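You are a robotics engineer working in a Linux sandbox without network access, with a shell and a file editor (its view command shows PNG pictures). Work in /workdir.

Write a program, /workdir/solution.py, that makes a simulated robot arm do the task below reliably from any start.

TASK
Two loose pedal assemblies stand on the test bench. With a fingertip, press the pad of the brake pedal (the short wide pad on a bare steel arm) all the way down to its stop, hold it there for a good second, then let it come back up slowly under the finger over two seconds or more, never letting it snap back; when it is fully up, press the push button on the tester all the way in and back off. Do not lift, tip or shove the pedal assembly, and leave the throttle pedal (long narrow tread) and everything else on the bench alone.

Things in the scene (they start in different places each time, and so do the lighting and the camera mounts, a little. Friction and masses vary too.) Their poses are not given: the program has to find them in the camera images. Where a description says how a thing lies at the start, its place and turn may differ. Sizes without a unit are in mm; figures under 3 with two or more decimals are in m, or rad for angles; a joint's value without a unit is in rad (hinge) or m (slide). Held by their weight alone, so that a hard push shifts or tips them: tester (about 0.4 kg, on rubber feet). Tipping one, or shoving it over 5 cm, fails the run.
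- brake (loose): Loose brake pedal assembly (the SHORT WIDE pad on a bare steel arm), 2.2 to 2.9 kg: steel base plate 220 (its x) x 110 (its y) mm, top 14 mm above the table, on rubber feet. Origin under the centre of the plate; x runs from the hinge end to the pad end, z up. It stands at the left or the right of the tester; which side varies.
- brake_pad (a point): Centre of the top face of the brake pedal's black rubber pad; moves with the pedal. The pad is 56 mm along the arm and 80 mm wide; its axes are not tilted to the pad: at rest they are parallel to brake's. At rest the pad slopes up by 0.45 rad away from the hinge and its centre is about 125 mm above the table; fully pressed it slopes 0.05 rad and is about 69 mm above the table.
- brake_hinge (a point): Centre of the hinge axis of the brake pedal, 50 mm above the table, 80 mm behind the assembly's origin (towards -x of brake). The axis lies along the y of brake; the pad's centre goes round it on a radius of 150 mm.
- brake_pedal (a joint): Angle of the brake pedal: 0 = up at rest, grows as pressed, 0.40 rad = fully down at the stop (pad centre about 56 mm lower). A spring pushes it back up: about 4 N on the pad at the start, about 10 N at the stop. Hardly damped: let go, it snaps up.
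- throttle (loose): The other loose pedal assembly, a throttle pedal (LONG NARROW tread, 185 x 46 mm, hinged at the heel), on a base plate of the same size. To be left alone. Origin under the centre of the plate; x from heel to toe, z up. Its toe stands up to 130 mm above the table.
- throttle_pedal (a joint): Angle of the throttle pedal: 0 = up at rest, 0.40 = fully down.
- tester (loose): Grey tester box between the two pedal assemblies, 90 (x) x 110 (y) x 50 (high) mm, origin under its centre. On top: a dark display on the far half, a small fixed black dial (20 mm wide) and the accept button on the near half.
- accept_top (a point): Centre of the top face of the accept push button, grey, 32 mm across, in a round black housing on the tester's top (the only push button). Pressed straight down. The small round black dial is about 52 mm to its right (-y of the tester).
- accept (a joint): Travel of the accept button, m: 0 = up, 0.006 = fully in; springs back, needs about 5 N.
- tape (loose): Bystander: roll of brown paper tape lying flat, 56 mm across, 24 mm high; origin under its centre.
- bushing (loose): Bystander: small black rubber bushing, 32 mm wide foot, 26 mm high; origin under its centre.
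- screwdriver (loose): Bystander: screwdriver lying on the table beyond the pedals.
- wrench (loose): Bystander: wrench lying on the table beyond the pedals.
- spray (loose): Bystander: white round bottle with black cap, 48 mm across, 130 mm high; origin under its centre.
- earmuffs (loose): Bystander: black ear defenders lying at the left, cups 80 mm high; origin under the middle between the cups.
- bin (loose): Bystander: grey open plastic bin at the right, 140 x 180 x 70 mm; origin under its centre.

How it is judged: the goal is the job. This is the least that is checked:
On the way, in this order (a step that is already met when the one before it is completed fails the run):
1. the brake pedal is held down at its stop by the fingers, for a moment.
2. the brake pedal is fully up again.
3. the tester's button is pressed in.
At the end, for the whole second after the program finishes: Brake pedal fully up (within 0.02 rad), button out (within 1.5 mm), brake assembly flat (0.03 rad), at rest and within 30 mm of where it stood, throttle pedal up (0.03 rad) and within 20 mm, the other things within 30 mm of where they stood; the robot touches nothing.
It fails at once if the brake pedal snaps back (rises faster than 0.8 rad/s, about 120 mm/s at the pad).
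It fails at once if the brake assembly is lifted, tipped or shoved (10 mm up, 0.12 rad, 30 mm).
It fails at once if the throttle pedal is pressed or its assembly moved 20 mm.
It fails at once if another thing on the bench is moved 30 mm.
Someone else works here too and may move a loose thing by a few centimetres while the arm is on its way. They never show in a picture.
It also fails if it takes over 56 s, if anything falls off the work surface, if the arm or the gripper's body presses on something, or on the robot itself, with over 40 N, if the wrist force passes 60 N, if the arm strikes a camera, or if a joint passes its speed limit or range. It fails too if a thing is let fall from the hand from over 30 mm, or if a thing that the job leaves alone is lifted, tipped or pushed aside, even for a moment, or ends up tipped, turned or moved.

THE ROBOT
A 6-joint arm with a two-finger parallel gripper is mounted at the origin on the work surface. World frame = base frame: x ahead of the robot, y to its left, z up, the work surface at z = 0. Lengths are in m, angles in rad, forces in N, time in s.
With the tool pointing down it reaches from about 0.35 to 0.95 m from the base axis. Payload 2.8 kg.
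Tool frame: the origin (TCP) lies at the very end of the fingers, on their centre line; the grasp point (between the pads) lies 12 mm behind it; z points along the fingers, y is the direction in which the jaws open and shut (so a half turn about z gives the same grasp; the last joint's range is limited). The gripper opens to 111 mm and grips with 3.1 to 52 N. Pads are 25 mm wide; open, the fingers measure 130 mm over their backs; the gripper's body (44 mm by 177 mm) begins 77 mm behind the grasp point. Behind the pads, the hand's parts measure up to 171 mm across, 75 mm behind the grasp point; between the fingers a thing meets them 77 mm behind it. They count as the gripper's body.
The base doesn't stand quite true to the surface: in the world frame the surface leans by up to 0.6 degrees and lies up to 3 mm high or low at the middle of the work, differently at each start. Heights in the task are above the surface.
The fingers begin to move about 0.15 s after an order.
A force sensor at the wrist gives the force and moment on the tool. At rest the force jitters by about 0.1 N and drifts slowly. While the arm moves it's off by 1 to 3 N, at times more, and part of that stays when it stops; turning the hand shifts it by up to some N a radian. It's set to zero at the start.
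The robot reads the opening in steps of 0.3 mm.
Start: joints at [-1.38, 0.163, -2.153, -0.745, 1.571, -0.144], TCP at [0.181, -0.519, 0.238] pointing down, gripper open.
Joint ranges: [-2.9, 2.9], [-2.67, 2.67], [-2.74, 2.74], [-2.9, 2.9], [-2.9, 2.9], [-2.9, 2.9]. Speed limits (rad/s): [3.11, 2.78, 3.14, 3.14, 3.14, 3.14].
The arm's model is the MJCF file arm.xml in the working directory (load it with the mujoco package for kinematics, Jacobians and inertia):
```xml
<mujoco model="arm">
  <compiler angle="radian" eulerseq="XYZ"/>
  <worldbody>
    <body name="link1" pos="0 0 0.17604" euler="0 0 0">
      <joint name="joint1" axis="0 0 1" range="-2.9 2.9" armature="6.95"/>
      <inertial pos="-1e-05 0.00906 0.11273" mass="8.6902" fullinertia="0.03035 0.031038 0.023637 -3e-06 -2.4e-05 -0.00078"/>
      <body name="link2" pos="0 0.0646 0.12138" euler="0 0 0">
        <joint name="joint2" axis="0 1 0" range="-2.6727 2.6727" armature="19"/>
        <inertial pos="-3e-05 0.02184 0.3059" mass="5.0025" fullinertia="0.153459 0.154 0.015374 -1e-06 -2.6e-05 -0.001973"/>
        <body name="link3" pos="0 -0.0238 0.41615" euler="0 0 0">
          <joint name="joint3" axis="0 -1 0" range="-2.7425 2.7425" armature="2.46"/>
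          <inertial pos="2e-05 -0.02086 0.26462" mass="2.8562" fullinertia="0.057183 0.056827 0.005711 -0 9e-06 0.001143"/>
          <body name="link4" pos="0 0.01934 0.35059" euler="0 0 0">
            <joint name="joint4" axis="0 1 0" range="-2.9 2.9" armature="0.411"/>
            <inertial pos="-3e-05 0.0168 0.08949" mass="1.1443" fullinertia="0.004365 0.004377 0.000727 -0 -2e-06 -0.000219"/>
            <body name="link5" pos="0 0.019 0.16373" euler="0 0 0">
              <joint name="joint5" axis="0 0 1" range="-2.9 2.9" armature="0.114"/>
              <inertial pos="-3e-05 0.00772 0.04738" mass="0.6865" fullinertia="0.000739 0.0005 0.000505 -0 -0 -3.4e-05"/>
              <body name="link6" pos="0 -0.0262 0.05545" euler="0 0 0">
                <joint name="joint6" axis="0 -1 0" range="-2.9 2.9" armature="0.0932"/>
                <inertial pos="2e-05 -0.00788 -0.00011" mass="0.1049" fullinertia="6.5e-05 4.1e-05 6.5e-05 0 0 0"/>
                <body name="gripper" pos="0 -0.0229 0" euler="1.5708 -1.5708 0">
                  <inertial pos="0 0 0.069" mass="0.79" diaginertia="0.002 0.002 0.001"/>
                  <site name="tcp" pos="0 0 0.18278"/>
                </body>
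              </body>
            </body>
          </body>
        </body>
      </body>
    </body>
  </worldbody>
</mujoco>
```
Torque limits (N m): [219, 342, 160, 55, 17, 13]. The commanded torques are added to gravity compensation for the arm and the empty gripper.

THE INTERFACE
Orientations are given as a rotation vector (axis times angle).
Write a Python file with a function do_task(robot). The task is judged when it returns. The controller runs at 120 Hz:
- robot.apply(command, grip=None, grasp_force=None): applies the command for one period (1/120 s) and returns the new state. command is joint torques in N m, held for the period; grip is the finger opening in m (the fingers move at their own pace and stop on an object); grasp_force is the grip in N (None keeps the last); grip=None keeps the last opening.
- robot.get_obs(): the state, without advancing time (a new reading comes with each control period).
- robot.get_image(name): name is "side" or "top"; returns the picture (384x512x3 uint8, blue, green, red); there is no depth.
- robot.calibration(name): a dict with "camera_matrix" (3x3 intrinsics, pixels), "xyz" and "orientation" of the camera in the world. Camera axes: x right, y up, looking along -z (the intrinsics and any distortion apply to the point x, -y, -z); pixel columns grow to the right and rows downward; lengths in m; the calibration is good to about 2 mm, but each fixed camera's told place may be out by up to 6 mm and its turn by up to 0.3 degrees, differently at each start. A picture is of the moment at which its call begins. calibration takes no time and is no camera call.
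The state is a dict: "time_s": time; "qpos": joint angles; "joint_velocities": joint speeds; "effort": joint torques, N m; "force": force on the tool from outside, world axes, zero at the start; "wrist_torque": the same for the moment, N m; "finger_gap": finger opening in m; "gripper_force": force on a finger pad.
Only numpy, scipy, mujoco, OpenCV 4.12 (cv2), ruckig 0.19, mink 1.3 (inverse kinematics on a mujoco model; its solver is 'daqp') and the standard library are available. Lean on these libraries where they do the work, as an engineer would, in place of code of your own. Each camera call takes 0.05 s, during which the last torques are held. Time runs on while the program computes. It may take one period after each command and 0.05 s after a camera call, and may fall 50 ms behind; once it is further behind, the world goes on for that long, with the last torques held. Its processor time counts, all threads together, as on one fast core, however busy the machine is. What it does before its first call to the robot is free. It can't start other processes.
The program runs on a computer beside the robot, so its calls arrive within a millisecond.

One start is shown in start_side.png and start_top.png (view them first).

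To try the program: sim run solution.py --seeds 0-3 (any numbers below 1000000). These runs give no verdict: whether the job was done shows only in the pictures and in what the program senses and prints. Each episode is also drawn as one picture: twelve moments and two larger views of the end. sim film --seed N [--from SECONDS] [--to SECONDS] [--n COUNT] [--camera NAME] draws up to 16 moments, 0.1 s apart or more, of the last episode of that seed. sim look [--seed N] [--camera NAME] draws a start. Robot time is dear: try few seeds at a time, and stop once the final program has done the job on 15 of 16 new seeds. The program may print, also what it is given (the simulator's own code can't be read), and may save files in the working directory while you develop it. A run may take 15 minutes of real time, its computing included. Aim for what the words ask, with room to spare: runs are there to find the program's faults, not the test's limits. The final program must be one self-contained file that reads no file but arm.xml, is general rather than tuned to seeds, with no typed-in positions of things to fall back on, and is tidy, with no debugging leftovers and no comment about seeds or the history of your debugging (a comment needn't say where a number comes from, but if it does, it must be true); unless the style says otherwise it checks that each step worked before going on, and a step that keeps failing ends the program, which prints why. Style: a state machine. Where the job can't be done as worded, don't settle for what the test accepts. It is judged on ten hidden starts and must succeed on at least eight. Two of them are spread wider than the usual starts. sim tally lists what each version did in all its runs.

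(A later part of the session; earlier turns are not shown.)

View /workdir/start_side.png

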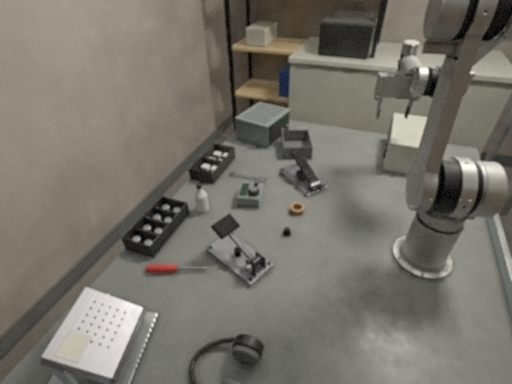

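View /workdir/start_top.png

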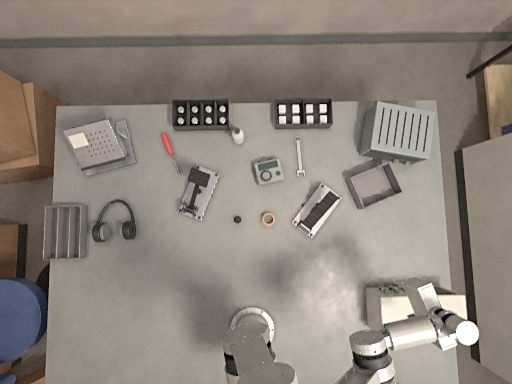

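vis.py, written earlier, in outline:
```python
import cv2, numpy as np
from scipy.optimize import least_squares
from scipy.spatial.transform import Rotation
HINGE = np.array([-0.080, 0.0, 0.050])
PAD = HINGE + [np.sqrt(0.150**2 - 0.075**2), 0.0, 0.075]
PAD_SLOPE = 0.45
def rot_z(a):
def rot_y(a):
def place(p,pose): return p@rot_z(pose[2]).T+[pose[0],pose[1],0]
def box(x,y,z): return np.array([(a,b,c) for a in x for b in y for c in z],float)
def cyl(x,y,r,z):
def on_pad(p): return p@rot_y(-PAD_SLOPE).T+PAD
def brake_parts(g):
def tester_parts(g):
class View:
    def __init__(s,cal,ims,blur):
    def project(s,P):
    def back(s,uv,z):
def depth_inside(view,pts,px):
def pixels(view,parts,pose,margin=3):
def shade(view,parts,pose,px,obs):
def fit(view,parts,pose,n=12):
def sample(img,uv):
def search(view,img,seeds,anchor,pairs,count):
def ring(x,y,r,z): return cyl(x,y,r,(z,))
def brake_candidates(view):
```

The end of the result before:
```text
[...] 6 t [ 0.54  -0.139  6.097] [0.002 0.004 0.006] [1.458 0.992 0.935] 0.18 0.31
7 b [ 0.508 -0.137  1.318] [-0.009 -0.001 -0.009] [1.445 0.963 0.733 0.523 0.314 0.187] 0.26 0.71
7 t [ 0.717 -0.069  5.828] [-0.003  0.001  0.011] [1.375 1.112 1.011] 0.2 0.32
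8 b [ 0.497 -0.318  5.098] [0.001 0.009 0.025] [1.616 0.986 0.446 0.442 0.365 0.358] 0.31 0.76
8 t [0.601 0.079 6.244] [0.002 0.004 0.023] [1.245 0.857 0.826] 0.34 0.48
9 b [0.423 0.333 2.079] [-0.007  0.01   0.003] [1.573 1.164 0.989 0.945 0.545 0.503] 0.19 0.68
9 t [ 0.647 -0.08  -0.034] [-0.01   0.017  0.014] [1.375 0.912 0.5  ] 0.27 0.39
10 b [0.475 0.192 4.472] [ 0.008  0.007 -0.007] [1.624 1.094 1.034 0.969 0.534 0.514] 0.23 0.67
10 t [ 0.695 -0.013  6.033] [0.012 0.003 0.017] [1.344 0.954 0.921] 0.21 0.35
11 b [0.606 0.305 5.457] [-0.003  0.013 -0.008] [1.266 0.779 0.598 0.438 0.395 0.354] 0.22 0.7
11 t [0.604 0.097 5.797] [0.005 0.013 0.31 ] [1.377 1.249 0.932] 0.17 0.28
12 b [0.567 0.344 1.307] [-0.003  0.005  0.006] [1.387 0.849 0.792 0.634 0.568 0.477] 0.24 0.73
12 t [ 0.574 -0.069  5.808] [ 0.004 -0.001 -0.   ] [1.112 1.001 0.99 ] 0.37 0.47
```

```bash
cd /workdir; cat > t2.py <<'E'
from vis import *
import pickle,time,glob
np.set_printoptions(precision=4,suppress=True,linewidth=200)
out=pickle.load(open('poses.pkl','rb'))
V=[]
for k in range(13):
    d,ims=pickle.load(open(f'data/{k}.pkl','rb'))
    V.append((View(d['top'],ims['top'],.6),View(d['side'],ims['side'],1.1)))
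g=dict(G)
for name,pf,keys in(('b',brake_parts,'bx by br sx sr sz aw pt hx hy hz'.split()),('t',tester_parts,'ax ay hr hh az dx dl dw kx kz'.split())):
    items=[[V[k][c],out[k,name][c] if (k,name)!=(11,'t') else out[k,name][0],c] for k in range(13) for c in(0,1)]
    for it in range(8):
        D=[]
        for i in items:
            i[1],e,_=fit(i[0],pf(g),i[1]); u,v=pixels(i[0],pf(g),i[1]); o=np.exp(i[0].img[v,u]); D.append((np.c_[u,v].astype(np.float32),o/np.median(o),e))
        def f(x):
            gg={**g,**{k:g[k]+(a-100)*.001 for k,a in zip(keys,x)}}
            for i in items:i[0].blur=(x[-2+i[2]]-100)*.1+[.6,1.1][i[2]]
            return np.concatenate([shade(i[0],pf(gg),i[1],d[0],d[1])[0].ravel() for i,d in zip(items,D)])
        r=least_squares(f,np.full(len(keys)+2,100.),diff_step=2e-3,loss='soft_l1',f_scale=.1,max_nfev=5); f(r.x)
        g.update({k:g[k]+(a-100)*.001 for k,a in zip(keys,r.x)})
    print({k:round(float(g[k]),4) for k in keys},items[0][0].blur,items[1][0].blur,np.mean([d[2] for d in D]))
    dd=np.array([items[2*k+1][1]-items[2*k][1] for k in range(13)]);print(dd,dd.mean(0),dd.std(0))
E
OMP_NUM_THREADS=1 python t2.py
```

```text
{'bx': 0.0976, 'by': 0.0424, 'br': 0.0062, 'sx': 0.0029, 'sr': 0.0116, 'sz': 0.0443, 'aw': 0.0077, 'pt': 0.0077, 'hx': 0.0215, 'hy': 0.0275, 'hz': 0.0597} 0.6078220087809285 1.5300454527575498 0.75840011486591
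[[-0.0078  0.0003  0.0028]
 [ 0.0027 -0.0043 -0.0127]
 [-0.0011  0.0078  0.0014]
 [-0.0006  0.0069  0.0025]
 [-0.0029  0.0074 -0.004 ]
 [-0.0013  0.0046 -0.009 ]
 [ 0.0032  0.0053 -0.0013]
 [-0.0075  0.0007  0.0019]
 [ 0.0005  0.0093  0.0293]
 [-0.008   0.0108 -0.0037]
 [ 0.0082  0.0071 -0.016 ]
 [-0.004   0.0134  0.0011]
 [-0.0026  0.006   0.0023]] [-0.0016  0.0058 -0.0004] [0.0045 0.0045 0.0104]
{'ax': -0.0178, 'ay': 0.0178, 'hr': 0.0244, 'hh': 0.0617, 'az': 0.0724, 'dx': 0.0242, 'dl': 0.0144, 'dw': 0.0415, 'kx': -0.0179, 'kz': 0.0566} 0.6371434084164918 1.5184556313142552 0.6908243625283199
[[-0.0094  0.0047  0.0098]
 [ 0.0019 -0.0061 -0.0089]
 [ 0.0003  0.008  -0.0005]
 [ 0.0028  0.0073  0.0303]
 [-0.0003  0.0031 -0.0052]
 [-0.0001  0.0047  0.0011]
 [ 0.0022  0.0044  0.0156]
 [-0.0031  0.0031  0.0526]
 [ 0.0026  0.0037  0.011 ]
 [-0.01    0.0173  0.0154]
 [ 0.0122  0.0032  0.0245]
 [-0.0023  0.011   0.0222]
 [ 0.0044 -0.001   0.0113]] [0.0001 0.0049 0.0138] [0.0055 0.0053 0.0158]
```

```bash
cd /workdir; cat > solution.py <<'E'
"""Press the brake pedal to its stop, let it up slowly, then press the tester's button.

The brake and the tester are found by fitting simple solid models to both camera pictures. The
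shut fingertips do the pressing, guarded by the wrist force. Job, at the end, is the state machine.
"""
from dataclasses import dataclass
from enum import Enum, auto

import cv2
import mink
import mujoco
import numpy as np
import ruckig
from scipy.optimize import least_squares
from scipy.spatial.transform import Rotation

cv2.setNumThreads(1)

DT = 1 / 120
UP = np.array([0.0, 0.0, 1.0])

# Brake, in its own frame.
HINGE = np.array([-0.080, 0.0, 0.050])
PAD_RADIUS = 0.150
PAD = HINGE + [np.sqrt(PAD_RADIUS**2 - 0.075**2), 0.0, 0.075]
PAD_SLOPE = 0.45
PEDAL_STROKE = 0.40 * PAD_RADIUS    # along the arc of the pad's centre

# Tester, in its own frame; the places on its lid were measured in camera pictures.
BUTTON = np.array([-0.018, 0.018, 0.072])
DIAL = np.array([-0.018, -0.034, 0.057])
DISPLAY_X = 0.024
BUTTON_STROKE = 0.006

TIP_EDGE = 0.006        # from the TCP to the edge of the shut fingertips, which meets the slope
TRAVEL_HEIGHT = 0.23
HOVER = 0.030           # from the surface to be pressed, for the last look
TOUCH_FORCE = 2.5
PEDAL_FORCE = 18.0      # the spring takes about 10 N of it
BUTTON_FORCE = 12.0
PEDAL_HOLD_TIME = 1.6
BUTTON_HOLD_TIME = 0.4
RELEASE_SPEED = 0.017   # 3.5 s for the pedal's stroke
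MAX_FAILURES = 3        # of any one step
LAST_TRY_TIME = 44.0    # a new try after this would not finish in time


class StepFailed(Exception):
    """A step's check did not pass."""


# ---------------------------------------------------------------- geometry

def rot_y(angle):
    c, s = np.cos(angle), np.sin(angle)
    return np.array([[c, 0, s], [0, 1, 0], [-s, 0, c]])


def rot_z(angle):
    c, s = np.cos(angle), np.sin(angle)
    return np.array([[c, -s, 0], [s, c, 0], [0, 0, 1]])


def place(points, pose):
    """World positions of the points of a thing that stands at pose = (x, y, yaw)."""
    return points @ rot_z(pose[2]).T + [pose[0], pose[1], 0.0]


def grid(xs, ys, zs):
    """Every combination of the coordinates; two of each give the corners of a box."""
    return np.array([(x, y, z) for x in xs for y in ys for z in zs], float)


def rings(centre, radius, zs):
    """Horizontal circles of points; two heights give a cylinder."""
    return np.array([(centre[0] + radius * np.cos(a), centre[1] + radius * np.sin(a), z)
                     for a in np.radians(np.arange(0, 360, 30)) for z in zs])


def on_pad(points):
    """From the sloping frame of the resting pad to the brake's frame."""
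    return points @ rot_y(-PAD_SLOPE).T + PAD


def pointing_down(jaw_heading):
    """Tool orientation with the fingers down and the jaws along the given heading."""
    return rot_z(jaw_heading) @ np.array([[0.0, 1, 0], [1, 0, 0], [0, 0, -1]])


# ---------------------------------------------------------------- vision

class View:
    """A few averaged pictures from one camera, and that camera's geometry."""

    EDGE_WIDTH = {"top": 0.6, "side": 1.5}   # pixels

    def __init__(self, name, calibration, pictures):
        self.edge_width = self.EDGE_WIDTH[name]
        self.position = np.asarray(calibration["xyz"])
        axes = Rotation.from_rotvec(calibration["orientation"]).as_matrix() * [1, -1, -1]
        self.matrix = np.asarray(calibration["camera_matrix"]) @ axes.T
        self.colour = np.mean(pictures, axis=0, dtype=np.float32) + 8
        self.grey = np.log(self.colour.mean(axis=2))

    def project(self, points):
        p = (points - self.position) @ self.matrix.T
        return p[..., :2] / p[..., 2:]

    def at_height(self, pixels, z):
        rays = np.c_[pixels, np.ones(len(pixels))] @ np.linalg.inv(self.matrix).T
        return self.position + rays * (z - self.position[2]) / rays[:, 2:]

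    def silhouette(self, solids, margin):
        """Mask of the convex solids, grown by margin pixels."""
        mask = np.zeros(self.grey.shape, np.uint8)
        for points in solids:
            cv2.fillConvexPoly(mask, cv2.convexHull(self.project(points).round().astype(np.int32)), 1)
        return cv2.dilate(mask, np.ones((2 * margin + 1, 2 * margin + 1), np.uint8)) > 0

    def coverage(self, points, pixels):
        """How much of each pixel a convex solid covers, 0 to 1."""
        hull = cv2.convexHull(self.project(points).astype(np.float32))[:, 0]
        edges = np.roll(hull, -1, axis=0) - hull
        normals = np.c_[-edges[:, 1], edges[:, 0]] / np.maximum(np.hypot(*edges.T), 1e-9)[:, None]
        depth = (normals @ pixels.T - (normals * hull).sum(axis=1)[:, None]).min(axis=0)
        return 0.5 + 0.5 * np.tanh(depth / self.edge_width)


def dark_patches(view):
    grey = cv2.GaussianBlur(view.grey, (0, 0), 0.7)
    return cv2.dilate(grey, np.ones((5, 5))) < cv2.blur(grey, (51, 51)) - 0.1


def near_green(view):
    blue, green, red = cv2.split(np.log(view.colour))
    tint = green - (blue + red) / 2
    patches = cv2.blur(tint, (5, 5)) - cv2.blur(tint, (51, 51)) > 0.08
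    return cv2.dilate(patches.astype(np.uint8), np.ones((25, 25), np.uint8)) > 0


@dataclass(frozen=True)
class Shape:
    """What a thing looks like, in its own frame."""

    name: str
    target: np.ndarray      # the point to be pressed
    parts: list             # (material, corners of a convex solid), lowest first
    contrasts: list         # (dark points, lighter points beside them)
    where: object           # view -> mask of the pixels at which the target may lie

    def solids(self, pose):
        return [place(points, pose) for _, points in self.parts]


def brake_shape():
    plate = (-0.110, 0.110), (-0.055, 0.055)
    parts = [("rim", grid(*plate, (0.004, 0.014))), ("plate", grid(*plate, (0.014,)))]
    parts += [("bolt", rings((x, y), 0.006, (0.016,)))
              for x in (-0.098, 0.098) for y in (-0.0425, 0.0425)]
    parts += [("stop", rings((0.003, 0.0), 0.0115, (0.014, 0.044))),
              ("bracket", grid((-0.101, -0.059), (-0.028, 0.028), (0.014, 0.060))),
              ("arm", on_pad(grid((-0.135, 0.0), (-0.008, 0.008), (-0.016, -0.008)))),
              ("pad", on_pad(grid((-0.028, 0.028), (-0.040, 0.040), (-0.008, 0.0))))]
    along, across = (-0.018, 0.0, 0.018), (-0.032, -0.022, 0.022, 0.032)
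    contrasts = []
    for sign in (-1, 1):
        contrasts.append([on_pad(grid((sign * x,), across, (0,))) for x in (0.020, 0.037)])
        contrasts.append([on_pad(grid(along, (sign * y,), (0,))) for y in (0.032, 0.048)])
    return Shape("brake", PAD, parts, contrasts, dark_patches)


def tester_shape():
    case, lid, collar = ((-0.045, 0.045), (-0.055, 0.055)), 0.050, 0.062
    parts = [("case", grid(*case, (0.003, lid))), ("lid", grid(*case, (lid,))),
             ("display", grid((DISPLAY_X - 0.0145, DISPLAY_X + 0.0145), (-0.0415, 0.0415), (0.051,))),
             ("dial", rings(DIAL, 0.010, (lid, DIAL[2]))),
             ("housing", rings(BUTTON, 0.024, (lid, collar))),
             ("stem", rings(BUTTON, 0.016, (collar, BUTTON[2]))),
             ("button", rings(BUTTON, 0.016, (BUTTON[2],)))]
    contrasts = [(arc, rings(BUTTON, 0.007, (BUTTON[2],)))
                 for arc in np.split(rings(BUTTON, 0.020, (collar,)), 4)]
    contrasts += [(grid((DISPLAY_X,), (sign * 0.01, sign * 0.03), (lid,)),
                   grid((-0.01, -0.02), (-0.015,), (lid,))) for sign in (-1, 1)]
    contrasts.append((rings(DIAL, 0.004, (DIAL[2],)), rings(DIAL, 0.016, (lid,))))
    return Shape("tester", BUTTON, parts, contrasts, near_green)


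BRAKE, TESTER = brake_shape(), tester_shape()


def rough_poses(view, shape, count, keep_still):
    """The poses within the arm's reach at which the shape's contrasts show best."""
    rows, cols = np.nonzero(shape.where(view))
    spots = view.at_height(np.c_[cols, rows], shape.target[2])
    reach = np.hypot(spots[:, 0], spots[:, 1])
    spots = spots[(reach > 0.25) & (reach < 1.0) & (spots[:, 0] > 0.15)]
    if len(spots) == 0:
        return []
    grey = cv2.GaussianBlur(view.grey, (0, 0), 0.65)

    def brightness(points, yaw):
        pixels = view.project(spots[:, None] + (points - shape.target) @ rot_z(yaw).T)
        return cv2.remap(grey, pixels.astype(np.float32), None, cv2.INTER_LINEAR,
                         borderMode=cv2.BORDER_REPLICATE).mean(axis=1)

    yaws = np.radians(np.arange(0, 360, 10))
    scores = np.empty((len(yaws), len(spots)))
    for i, yaw in enumerate(yaws):
        steps = np.array([brightness(light, yaw) - brightness(dark, yaw)
                          for dark, light in shape.contrasts])
        scores[i] = steps.min(axis=0) + 0.5 * steps.mean(axis=0)
        keep_still()
    poses = []
    for _ in range(count):
        i, j = np.unravel_index(scores.argmax(), scores.shape)
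        poses.append(np.r_[(spots[j] - rot_z(yaws[i]) @ shape.target)[:2], yaws[i]])
        alike = np.cos(yaws - yaws[i]) > 0.5, np.linalg.norm(spots - spots[j], axis=1) < 0.04
        scores[np.ix_(*alike)] = -np.inf
    return poses


def fit_pose(view, shape, pose, keep_still):
    """Refine a pose by drawing the shape in its best-fitting colours and comparing.

    Returns the pose and the share of the picture's variance there that the drawing explains.
    """
    rows, cols = np.nonzero(view.silhouette(shape.solids(pose), 3))
    if len(rows) < 100:
        return pose, 0.0
    pixels = np.c_[cols, rows].astype(np.float32)
    seen = view.colour[rows, cols]
    seen = (seen - seen.mean(axis=0)) / np.median(seen)
    materials = ["bench", *dict.fromkeys(material for material, _ in shape.parts)]
    units = np.array([0.001, 0.001, 0.01])

    def misfit(change):
        shares = np.zeros((len(materials), len(pixels)), np.float32)
        shares[0] = 1
        for (material, _), solid in zip(shape.parts, shape.solids(pose + change * units)):
            cover = view.coverage(solid, pixels)
            shares *= 1 - cover
            shares[materials.index(material)] += cover
        colours = np.linalg.solve(shares @ shares.T + 0.05 * np.eye(len(shares)), shares @ seen)
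        return (shares.T @ colours - seen).ravel()

    def slopes(change):
        keep_still()
        here = misfit(change)
        return np.array([(misfit(change + step) - here) / 0.2 for step in 0.2 * np.eye(3)]).T

    result = least_squares(lambda x: misfit(x - 10), np.full(3, 10.0), lambda x: slopes(x - 10),
                           loss="soft_l1", f_scale=0.1, max_nfev=12, xtol=3e-3, ftol=1e-4)
    return pose + (result.x - 10) * units, 1 - (result.fun**2).sum() / (seen**2).sum()


@dataclass(frozen=True)
class Sighting:
    """Where a thing was found, and the views in which it was."""

    shape: Shape
    pose: np.ndarray
    views: dict


def locate(views, shape, keep_still):
    """Find a thing in the top view, and confirm and correct its place with the side view."""
    best = None
    for rough in rough_poses(views["top"], shape, 5, keep_still):
        top, top_match = fit_pose(views["top"], shape, rough, keep_still)
        side, side_match = fit_pose(views["side"], shape, top, keep_still)
        offset = place(shape.target, side) - place(shape.target, top)
        agreed = np.linalg.norm(offset) < 0.03 and abs(side[2] - top[2]) < 0.12
        score = top_match + side_match * (0.7 if agreed else 0.35)
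        if best is None or score > best[0]:
            best = score, top + (0.4 * offset if agreed else 0)
    if best is None or best[0] < 0.75:
        raise StepFailed(f"the {shape.name} is not to be seen")
    return Sighting(shape, best[1], views)


def fine_detail(grey):
    """Edges and small marks, without the soft shadows."""
    band = cv2.GaussianBlur(grey, (0, 0), 0.8) - cv2.GaussianBlur(grey, (0, 0), 2.5)
    return np.tanh(band / 0.15)


def likeness(sighting, views, arm_solids):
    """Correlation of the thing's looks then and now, where the arm does not hide it."""
    then, now = [], []
    for name, view in views.items():
        shown = view.silhouette(sighting.shape.solids(sighting.pose), 1) & ~view.silhouette(arm_solids, 3)
        then.append(fine_detail(sighting.views[name].grey)[shown])
        now.append(fine_detail(view.grey)[shown])
    then, now = np.concatenate(then), np.concatenate(now)
    print("LIKE", len(then), np.corrcoef(then, now)[0, 1])
    return np.corrcoef(then, now)[0, 1] if len(then) > 100 else None


# ---------------------------------------------------------------- arm

class Arm:
    """Computed-torque tracking of joint moves and of strokes with the fingertip."""

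    BANDWIDTH = 24.0                                      # rad/s
    TRIM_RATE = 4.0                                       # 1/s, of the integral term
    TRIM_LIMIT = np.array([20, 30, 20, 6, 3, 3.0])        # N m
    TORQUE_LIMIT = np.array([219, 342, 160, 55, 17, 13.0])

    def __init__(self, robot):
        self.model = mujoco.MjModel.from_xml_path("arm.xml")
        self.model.opt.gravity[:] = 0    # the robot compensates it itself
        self.data = mujoco.MjData(self.model)
        self.ik = mink.Configuration(self.model)
        self.ik_task = mink.FrameTask("tcp", "site", position_cost=1.0, orientation_cost=1.0)
        self.robot = robot
        self.read(robot.get_obs())
        self.q_ref, self.qd_ref = self.data.qpos.copy(), np.zeros(6)
        self.trim = np.zeros(6)
        self.force_zero = np.zeros(3)

    def read(self, state):
        self.state = state
        self.data.qpos[:] = state["qpos"]
        self.data.qvel[:] = state["joint_velocities"]
        mujoco.mj_forward(self.model, self.data)

    @property
    def time(self):
        return self.state["time_s"]

    @property
    def tip(self):
        return self.data.site("tcp").xpos.copy()

    @property
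    def force(self):
        return self.state["force"] - self.force_zero

    def solids(self):
        """Generous convex hulls of the links, the hand and the shut fingers."""
        cube = grid((-1, 1), (-1, 1), (-1, 1))
        joints = self.data.xpos[1:7]
        links = [np.vstack([a + radius * cube, b + radius * cube])
                 for a, b, radius in zip(joints, joints[1:], (0.09, 0.08, 0.06, 0.05, 0.045))]
        tool = self.data.site("tcp").xmat.reshape(3, 3)
        hand = grid((-0.035, 0.035), (-0.09, 0.09), (-0.19, -0.08))
        fingers = np.vstack([grid((-0.013, 0.013), (-0.012, 0.012), (0.0,)),
                             grid((-0.02, 0.02), (-0.05, 0.05), (-0.08,))])
        return links + [part @ tool.T + self.tip for part in (hand, fingers)]

    def track(self, q, qd, qdd):
        """Servo for one period."""
        self.q_ref, self.qd_ref = np.array(q), np.array(qd)
        inertia = np.zeros((6, 6))
        mujoco.mj_fullM(self.model, inertia, self.data.qM)
        spring = inertia @ (self.q_ref - self.data.qpos) * self.BANDWIDTH**2
        damper = inertia @ (self.qd_ref - self.data.qvel) * 1.8 * self.BANDWIDTH
        self.trim = np.clip(self.trim + self.TRIM_RATE * DT * spring, -self.TRIM_LIMIT, self.TRIM_LIMIT)
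        torque = inertia @ qdd + self.data.qfrc_bias + spring + damper + self.trim
        torque = np.clip(torque, -self.TORQUE_LIMIT, self.TORQUE_LIMIT)
        self.read(self.robot.apply(torque, grip=0.0, grasp_force=40.0))

    def hold(self, duration=DT):
        for _ in range(round(duration / DT)):
            self.track(self.q_ref, np.zeros(6), np.zeros(6))

    def zero_force(self):
        readings = []
        for _ in range(15):
            self.hold()
            readings.append(self.state["force"])
        self.force_zero = np.mean(readings, axis=0)

    def solve(self, position, orientation, guess, iterations):
        """Inverse kinematics; returns the joint angles and the pose error that is left."""
        self.ik.update(guess)
        self.ik_task.set_target(mink.SE3.from_rotation_and_translation(
            mink.SO3.from_matrix(orientation), position))
        for _ in range(iterations):
            step = mink.solve_ik(self.ik, [self.ik_task], 1.0, "daqp", damping=1e-6)
            self.ik.integrate_inplace(step / max(1.0, np.abs(step).max() / 0.3), 1.0)
        return self.ik.q.copy(), np.linalg.norm(self.ik_task.compute_error(self.ik))

    def move_joints(self, goal):
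        request = ruckig.InputParameter(6)
        request.current_position, request.target_position = self.q_ref, goal
        request.max_velocity = [1.2, 1.0, 1.2, 1.5, 1.5, 1.8]
        request.max_acceleration, request.max_jerk = [3.0] * 6, [15.0] * 6
        request.synchronization = ruckig.Synchronization.Phase
        trajectory = ruckig.Trajectory(6)
        ruckig.Ruckig(6).calculate(request, trajectory)
        for t in np.arange(0, trajectory.duration + DT, DT):
            self.track(*trajectory.at_time(min(t, trajectory.duration)))

    def move_above(self, point, jaw_heading):
        """Go to travel height over a point; returns the tool's orientation there."""
        position = np.r_[point[:2], TRAVEL_HEIGHT]
        guess = self.q_ref.copy()
        guess[0] += np.arctan2(point[1], point[0]) - np.arctan2(self.tip[1], self.tip[0])
        guess[5] = 0.0
        self.ik.update(guess)
        jaws = self.ik.data.site("tcp").xmat.reshape(3, 3)[:, 1]
        if jaws @ rot_z(jaw_heading)[:, 0] < 0:
            jaw_heading += np.pi
        orientation = pointing_down(jaw_heading)
        goal, error = self.solve(position, orientation, guess, 20)
        if error > 1e-3:
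            raise StepFailed(f"{position.round(3)} is out of reach")
        self.move_joints(goal)
        return orientation

    def step_to(self, position, orientation):
        """Servo for one period to the next pose of a smooth path."""
        q, _ = self.solve(position, orientation, self.q_ref, 1)
        qd = (q - self.q_ref) / DT
        self.track(q, qd, (qd - self.qd_ref) / DT)


class Stroke:
    """Fingertip motion along a path: s in metres -> position, with s = 0 where contact is expected."""

    def __init__(self, arm, path, orientation, s):
        self.arm, self.path, self.orientation, self.s = arm, path, orientation, s

    def direction(self):
        ahead = self.path(self.s + 1e-4) - self.path(self.s)
        return ahead / np.linalg.norm(ahead)

    def push(self):
        """Force with which the fingertip is being held back."""
        return -self.arm.force @ self.direction()

    def depth(self):
        """The measured s."""
        return self.s + (self.arm.tip - self.path(self.s)) @ self.direction()

    def go(self, goal, speed, force_limit=np.inf):
        """Move to s = goal. If the force limit is met, stop; returns the depth at which it was."""
        planner, request, result = ruckig.Ruckig(1, DT), ruckig.InputParameter(1), ruckig.OutputParameter(1)
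        request.current_position, request.target_position = [self.s], [goal]
        request.max_velocity, request.max_acceleration, request.max_jerk = [speed], [0.8], [12.0]
        met, moving = None, True
        while moving:
            moving = planner.update(request, result) == ruckig.Result.Working
            result.pass_to_input(request)
            self.s = result.new_position[0]
            self.arm.step_to(self.path(self.s), self.orientation)
            if met is None and self.push() > force_limit:
                met = self.depth()
                request.control_interface = ruckig.ControlInterface.Velocity
        return met

    def bear_down(self, force, duration, deepest):
        """Creep on to the given force and keep it up; returns the depth, or None if nothing resists."""
        held, speed = 0.0, 0.0
        give_up = self.arm.time + duration + 5.0
        while held < duration:
            if self.s > deepest or self.arm.time > give_up:
                return None
            wanted = np.clip(0.0008 * (force - self.push()), -0.008, 0.008)
            speed += 0.3 * (wanted - speed)
            self.s += speed * DT
            self.arm.step_to(self.path(self.s), self.orientation)
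            held = held + DT if self.push() > 0.85 * force else 0.0
        return self.depth()


def vertical_path(point):
    return lambda s: point - s * UP


def pedal_path(pose):
    """The TCP's path on which the fingertip's edge rides on the centre of the pad."""
    return lambda s: place(HINGE + rot_y(s / PAD_RADIUS) @ (PAD - HINGE) - [TIP_EDGE, 0, 0], pose)


# ---------------------------------------------------------------- the job

class State(Enum):
    SURVEY = auto()
    REACH_PAD = auto()
    PRESS_PEDAL = auto()
    RELEASE_PEDAL = auto()
    REACH_BUTTON = auto()
    PRESS_BUTTON = auto()
    DONE = auto()
    FAILED = auto()


class Job:
    """Each state's method returns the next state, or raises StepFailed to back off and look again."""

    def __init__(self, robot):
        self.robot = robot
        self.arm = Arm(robot)
        self.lookout = self.arm.q_ref.copy()   # here the arm hides nothing from the cameras
        self.brake = self.tester = None
        self.stroke = None                     # set while the fingertip is over something
        self.pad_depth = None                  # where on the stroke the resting pad was met
        self.pedal_done = False

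    def run(self):
        steps = {State.SURVEY: self.survey, State.REACH_PAD: self.reach_pad,
                 State.PRESS_PEDAL: self.press_pedal, State.RELEASE_PEDAL: self.release_pedal,
                 State.REACH_BUTTON: self.reach_button, State.PRESS_BUTTON: self.press_button}
        failures = dict.fromkeys(steps, 0)
        state = State.SURVEY
        while state in steps:
            try:
                state = steps[state]()
            except StepFailed as reason:
                self.report(f"{state.name} failed: {reason}")
                failures[state] += 1
                self.back_off()
                if failures[state] >= MAX_FAILURES or self.arm.time > LAST_TRY_TIME:
                    self.report(f"giving up after {failures[state]} failure(s) of {state.name}: {reason}")
                    state = State.FAILED
                else:
                    state = State.SURVEY
        self.arm.hold(0.3)
        self.report(state.name)

    def survey(self):
        self.arm.move_joints(self.lookout)
        self.arm.hold(0.2)
        views = self.look(3)
        self.tester = locate(views, TESTER, self.arm.hold)
        self.report(f"tester at {self.tester.pose.round(3)}")
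        if self.pedal_done:
            return State.REACH_BUTTON
        self.brake = locate(views, BRAKE, self.arm.hold)
        self.report(f"brake at {self.brake.pose.round(3)}")
        return State.REACH_PAD

    def reach_pad(self):
        self.reach(self.brake, pedal_path(self.brake.pose), self.brake.pose[2])
        return State.PRESS_PEDAL

    def press_pedal(self):
        self.pad_depth = self.touch("pad", 0.015, 0.012)
        if self.stroke.go(self.pad_depth + PEDAL_STROKE - 0.007, 0.04, PEDAL_FORCE) is not None:
            raise StepFailed("the pedal is blocked short of its stop")
        bottom = self.stroke.bear_down(PEDAL_FORCE, PEDAL_HOLD_TIME, self.pad_depth + PEDAL_STROKE + 0.015)
        self.check_travel("pedal", self.pad_depth, bottom, PEDAL_STROKE - 0.009)
        return State.RELEASE_PEDAL

    def release_pedal(self):
        self.let_up()
        self.arm.hold(0.15)
        self.check_unmoved(self.brake, "the brake does not look as it did at rest")
        self.report("pedal is up again")
        self.pedal_done = True
        self.back_off()
        return State.REACH_BUTTON

    def reach_button(self):
        self.reach(self.tester, vertical_path(place(BUTTON, self.tester.pose)), self.tester.pose[2])
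        return State.PRESS_BUTTON

    def press_button(self):
        top = self.touch("button", 0.012, 0.010)
        bottom = self.stroke.bear_down(BUTTON_FORCE, BUTTON_HOLD_TIME, top + BUTTON_STROKE + 0.006)
        self.check_travel("button", top, bottom, 0.5 * BUTTON_STROKE)
        self.back_off()
        return State.DONE

    def report(self, message):
        print(f"{self.arm.time:5.1f} s  {message}")

    def look(self, count):
        views = {}
        for name in ("side", "top"):
            pictures = []
            for _ in range(count):
                pictures.append(self.robot.get_image(name))
                self.arm.read(self.robot.get_obs())
                self.arm.hold(2 * DT)
            views[name] = View(name, self.robot.calibration(name), pictures)
        return views

    def reach(self, sighting, path, jaw_heading):
        """Bring the fingertip to the start of a path, and check that the thing is still there."""
        start = path(-HOVER)
        orientation = self.arm.move_above(start, jaw_heading)
        descent = Stroke(self.arm, vertical_path(start), orientation, start[2] - TRAVEL_HEIGHT)
        descent.go(0.0, 0.2)
        self.stroke = Stroke(self.arm, path, orientation, -HOVER)
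        self.arm.hold(0.15)
        if self.arm.state["finger_gap"] > 0.003:
            raise StepFailed("the fingers did not shut")
        self.check_unmoved(sighting, f"the {sighting.shape.name} has been moved")

    def check_unmoved(self, sighting, complaint):
        match = likeness(sighting, self.look(1), self.arm.solids())
        if match is not None and match < 0.5:
            raise StepFailed(f"{complaint} (likeness {match:.2f})")

    def touch(self, name, speed, tolerance):
        """Advance until the fingertip meets the surface; returns the depth."""
        self.arm.zero_force()
        depth = self.stroke.go(tolerance, speed, TOUCH_FORCE)
        if depth is None or depth < -tolerance:
            raise StepFailed(f"the {name} is not at its height")
        self.report(f"touched the {name} {1000 * depth:+.1f} mm from where it was expected")
        return depth

    def check_travel(self, name, top, bottom, least):
        if bottom is None:
            raise StepFailed(f"the {name}'s stop was not felt")
        if bottom - top < least:
            raise StepFailed(f"the {name} went only {1000 * (bottom - top):.1f} mm")
        self.report(f"{name} held at its stop, {1000 * (bottom - top):.1f} mm in, "
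                    f"with {self.stroke.push():.1f} N")

    def let_up(self):
        """Return to the start of the stroke, slowly for as long as anything can follow the finger."""
        if self.stroke.s > -HOVER / 2:
            self.stroke.go(-HOVER / 2, RELEASE_SPEED)
        self.stroke.go(-HOVER, 0.08)

    def back_off(self):
        """Leave whatever is under the fingertip and rise to travel height."""
        if self.stroke is None:
            return
        self.let_up()
        start = self.stroke.path(-HOVER)
        Stroke(self.arm, vertical_path(start), self.stroke.orientation, 0.0).go(start[2] - TRAVEL_HEIGHT, 0.2)
        self.stroke = None


def do_task(robot):
    Job(robot).run()
E
cat > mkdev.sh <<'E'
cp solution.py dev.py
cat >> dev.py <<'F'

import pickle, os
class Rec:
    def __init__(s,r): s.r=r; s.log=[]; s.ims=[]; s.job=None
    def get_obs(s): return s.r.get_obs()
    def calibration(s,n): return s.r.calibration(n)
    def get_image(s,n):
        im=s.r.get_image(n); s.ims.append((n,s.r.get_obs(),im)); return im
    def apply(s,c,**k):
        o=s.r.apply(c,**k); a=s.job.arm
        s.log.append(np.r_[o['time_s'],o['qpos'],a.q_ref,o['force'],a.tip,c,o['joint_velocities'],a.force_zero]); return o
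def do_task(robot):
    r=Rec(robot); j=Job(r); r.job=j
    try: j.run()
    finally:
        cal={n:robot.calibration(n) for n in('side','top')}
        os.makedirs('logs',exist_ok=True); f='logs/%d.pkl'%int(cal['top']['xyz'][0]*1e6)
        pickle.dump(dict(log=np.array(r.log),ims=r.ims,cal=cal,brake=j.brake and j.brake.pose,tester=j.tester and j.tester.pose),open(f,'wb')); print(f)
F
E
sh mkdev.sh; python -c "import mujoco;print(mujoco.__version__); help(mujoco.mj_fullM)"; python -c "import matplotlib"
cat > t3.py <<'E'
from solution import *
import solution,pickle,time,glob
np.set_printoptions(precision=3,suppress=True,linewidth=200)
out=pickle.load(open('poses.pkl','rb'))
for k in range(13):
    d,ims=pickle.load(open(f'data/{k}.pkl','rb'))
    V={n:View(n,d[n],ims[n][:3]) for n in d}
    t=time.time();print(k,[(locate(V,s,lambda:0).pose-out[k,n][0]) for s,n in((BRAKE,'b'),(TESTER,'t'))],time.time()-t)
E
OMP_NUM_THREADS=1 python t3.py
```

```text
3.10.0
Help on built-in function mj_fullM in module mujoco._functions:

mj_fullM(...) method of pybind11_builtins.pybind11_detail_function_record_v1_system_libcpp_abi1 instance
    mj_fullM(m: mujoco._structs.MjModel, d: mujoco._structs.MjData, dst: typing.Annotated[numpy.typing.NDArray[numpy.float64], "[m, n]", "flags.writeable", "flags.c_contiguous"]) -> None

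    Convert sparse inertia matrix into full (i.e. dense) matrix.

0 [array([-0.003, -0.   ,  0.   ]), array([-0.005,  0.001, -0.05 ])] 1.1242680549621582
1 [array([ 0.001, -0.002,  0.   ]), array([ 0.001, -0.002, -0.003])] 1.1452052593231201
2 [array([ 0.001,  0.003, -0.008]), array([ 0.   ,  0.003, -0.003])] 0.972475528717041
3 [array([-0.   ,  0.003,  0.002]), array([ 0.001,  0.003, -0.007])] 1.2850265502929688
4 [array([-0.002,  0.003,  0.002]), array([-0.   ,  0.001, -0.003])] 1.286628246307373
5 [array([-0.   ,  0.003,  0.002]), array([-0.   ,  0.002, -0.006])] 1.1499888896942139
6 [array([0.   , 0.002, 0.005]), array([ 0.001,  0.001, -0.013])] 1.0373330116271973
7 [array([-0.003,  0.001, -0.001]), array([-0.002,  0.001, -0.002])] 1.1492493152618408
8 [array([0.001, 0.004, 0.   ]), array([0.001, 0.001, 0.   ])] 1.5077052116394043
9 [array([-0.003,  0.005,  0.   ]), array([-0.004,  0.007, -0.003])] 1.1497478485107422
10 [array([ 0.003,  0.002, -0.   ]), array([ 0.005,  0.001, -0.005])] 1.1562180519104004
11 [array([-0.001,  0.005, -0.004]), array([0.006, 0.007, 0.308])] 1.0375254154205322
12 [array([-0.001,  0.003,  0.001]), array([ 0.002, -0.   , -0.004])] 1.3135151863098145
Traceback (most recent call last):
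  File "<string>", line 1, in <module>
    import matplotlib
ModuleNotFoundError: No module named 'matplotlib'
```

```bash
cd /workdir; sed -i 's/mujoco.mj_fullM(self.model, inertia, self.data.qM)/mujoco.mj_fullM(self.model, self.data, inertia)/' solution.py; sh mkdev.sh; sim run dev.py --seeds 0
```

```text
seed 0: ran (28.02 s)
  peaks (forces smoothed over 0.04 s; joint_speed as a share of its limit): {'wrist_N': 18.18, 'joint_speed': 0.39}
  printed:
      1.7 s  tester at [ 0.639 -0.058  5.882]
      2.7 s  brake at [0.439 0.314 3.127]
    LIKE 4024 0.9961505463894809
      7.8 s  touched the pad -3.9 mm from where it was expected
     12.0 s  pedal held at its stop, 60.0 mm in, with 18.1 N
    LIKE 3994 0.9963126983113678
     17.0 s  pedal is up again
    LIKE 772 0.9878334674283413
     22.8 s  touched the button -1.1 mm from where it was expected
     23.9 s  button held at its stop, 4.4 mm in, with 13.5 N
     26.7 s  DONE
    logs/478139.pkl
seed 0 drawn, picture: /workdir/pics/film_14_0.png
1 run
```

View /workdir/pics/film_14_0.png

```bash
cd /workdir; cat > plot.py <<'E'
import pickle,sys,cv2,numpy as np
from solution import *
D=pickle.load(open(sys.argv[1],'rb')); L=D['log']; t=L[:,0]
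def panel(ys,lo,hi,name,H=250,W=1600):
    im=np.full((H,W,3),255,np.uint8)
    for v in np.linspace(lo,hi,5):
        y=int((hi-v)/(hi-lo)*(H-1)); cv2.line(im,(0,y),(W,y),(210,)*3); cv2.putText(im,'%.3g'%v,(0,min(max(y,12),H-3)),0,.4,(0,0,0))
    for s in range(int(t[-1])+1):
        x=int(s/t[-1]*W); cv2.line(im,(x,0),(x,H),(230,)*3); cv2.putText(im,str(s),(x,H-15),0,.35,(90,)*3)
    for y,c in zip(ys.T,[(0,0,255),(0,160,0),(255,0,0),(0,180,220),(200,0,200),(0,0,0)]):
        cv2.polylines(im,[np.c_[t/t[-1]*W,np.clip((hi-y)/(hi-lo),0,1)*(H-1)].astype(np.int32)],False,c)
    cv2.putText(im,name,(60,15),0,.5,(0,0,0)); return im
v=np.gradient(L[:,16:19],t,axis=0)
cv2.imwrite('plot.png',np.vstack([panel(L[:,13:16]-L[:,31:34],-10,22,'force',400),panel(L[:,18:19],.05,.25,'z'),panel(v,-.06,.06,'vel'),panel(L[:,7:13]-L[:,1:7],-.01,.01,'qerr')]))
print('max dt',np.sort(np.diff(t))[-20:].round(3))
T=[]
for n,o,im in D['ims'][6:12]:
    m=mujoco.MjModel.from_xml_path('arm.xml')
    class F:
        def get_obs(s):return o
    a=Arm(F()); V=View(n,D['cal'][n],[im]); k=5
    u,w=V.project(a.tip).astype(int)
    big=cv2.resize(im,None,fx=k,fy=k,interpolation=cv2.INTER_CUBIC)
    P=lambda p:((V.project(p)+.5)*k).astype(np.int32)
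    for s in a.solids(): cv2.polylines(big,[cv2.convexHull(P(s))],True,(255,100,0))
    cv2.circle(big,tuple(map(int,P(a.tip))),2,(0,0,255),-1)
    for sh,p in((BRAKE,D['brake']),(TESTER,D['tester'])): cv2.polylines(big,[cv2.convexHull(P(sh.solids(p)[-1]))],True,(0,255,255))
    big=cv2.copyMakeBorder(big,400,400,400,400,0)
    T.append(big[w*k+400-300:w*k+400+200,u*k+400-250:u*k+400+250])
cv2.imwrite('hov.png',np.vstack([np.hstack(T[0::2]),np.hstack(T[1::2])]))
E
python plot.py logs/478139.pkl
```

View /workdir/plot.png

View /workdir/hov.png

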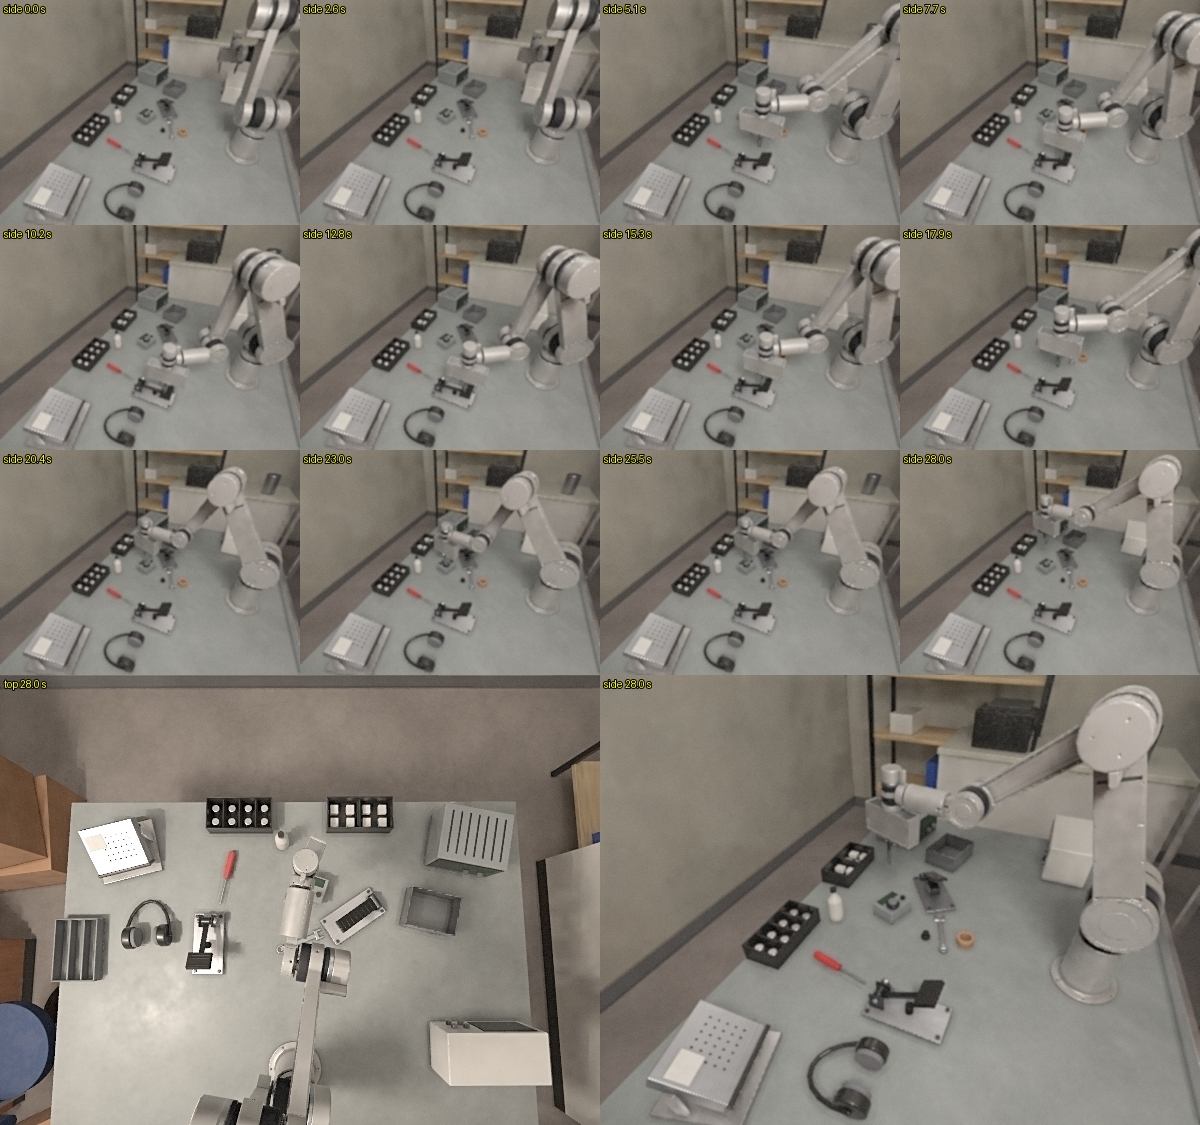

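```text
max dt [0.008 0.008 0.008 0.008 0.008 0.008 0.008 0.008 0.058 0.058 0.058 0.058
 0.058 0.058 0.058 0.058 0.058 0.058 0.058 0.058]
```

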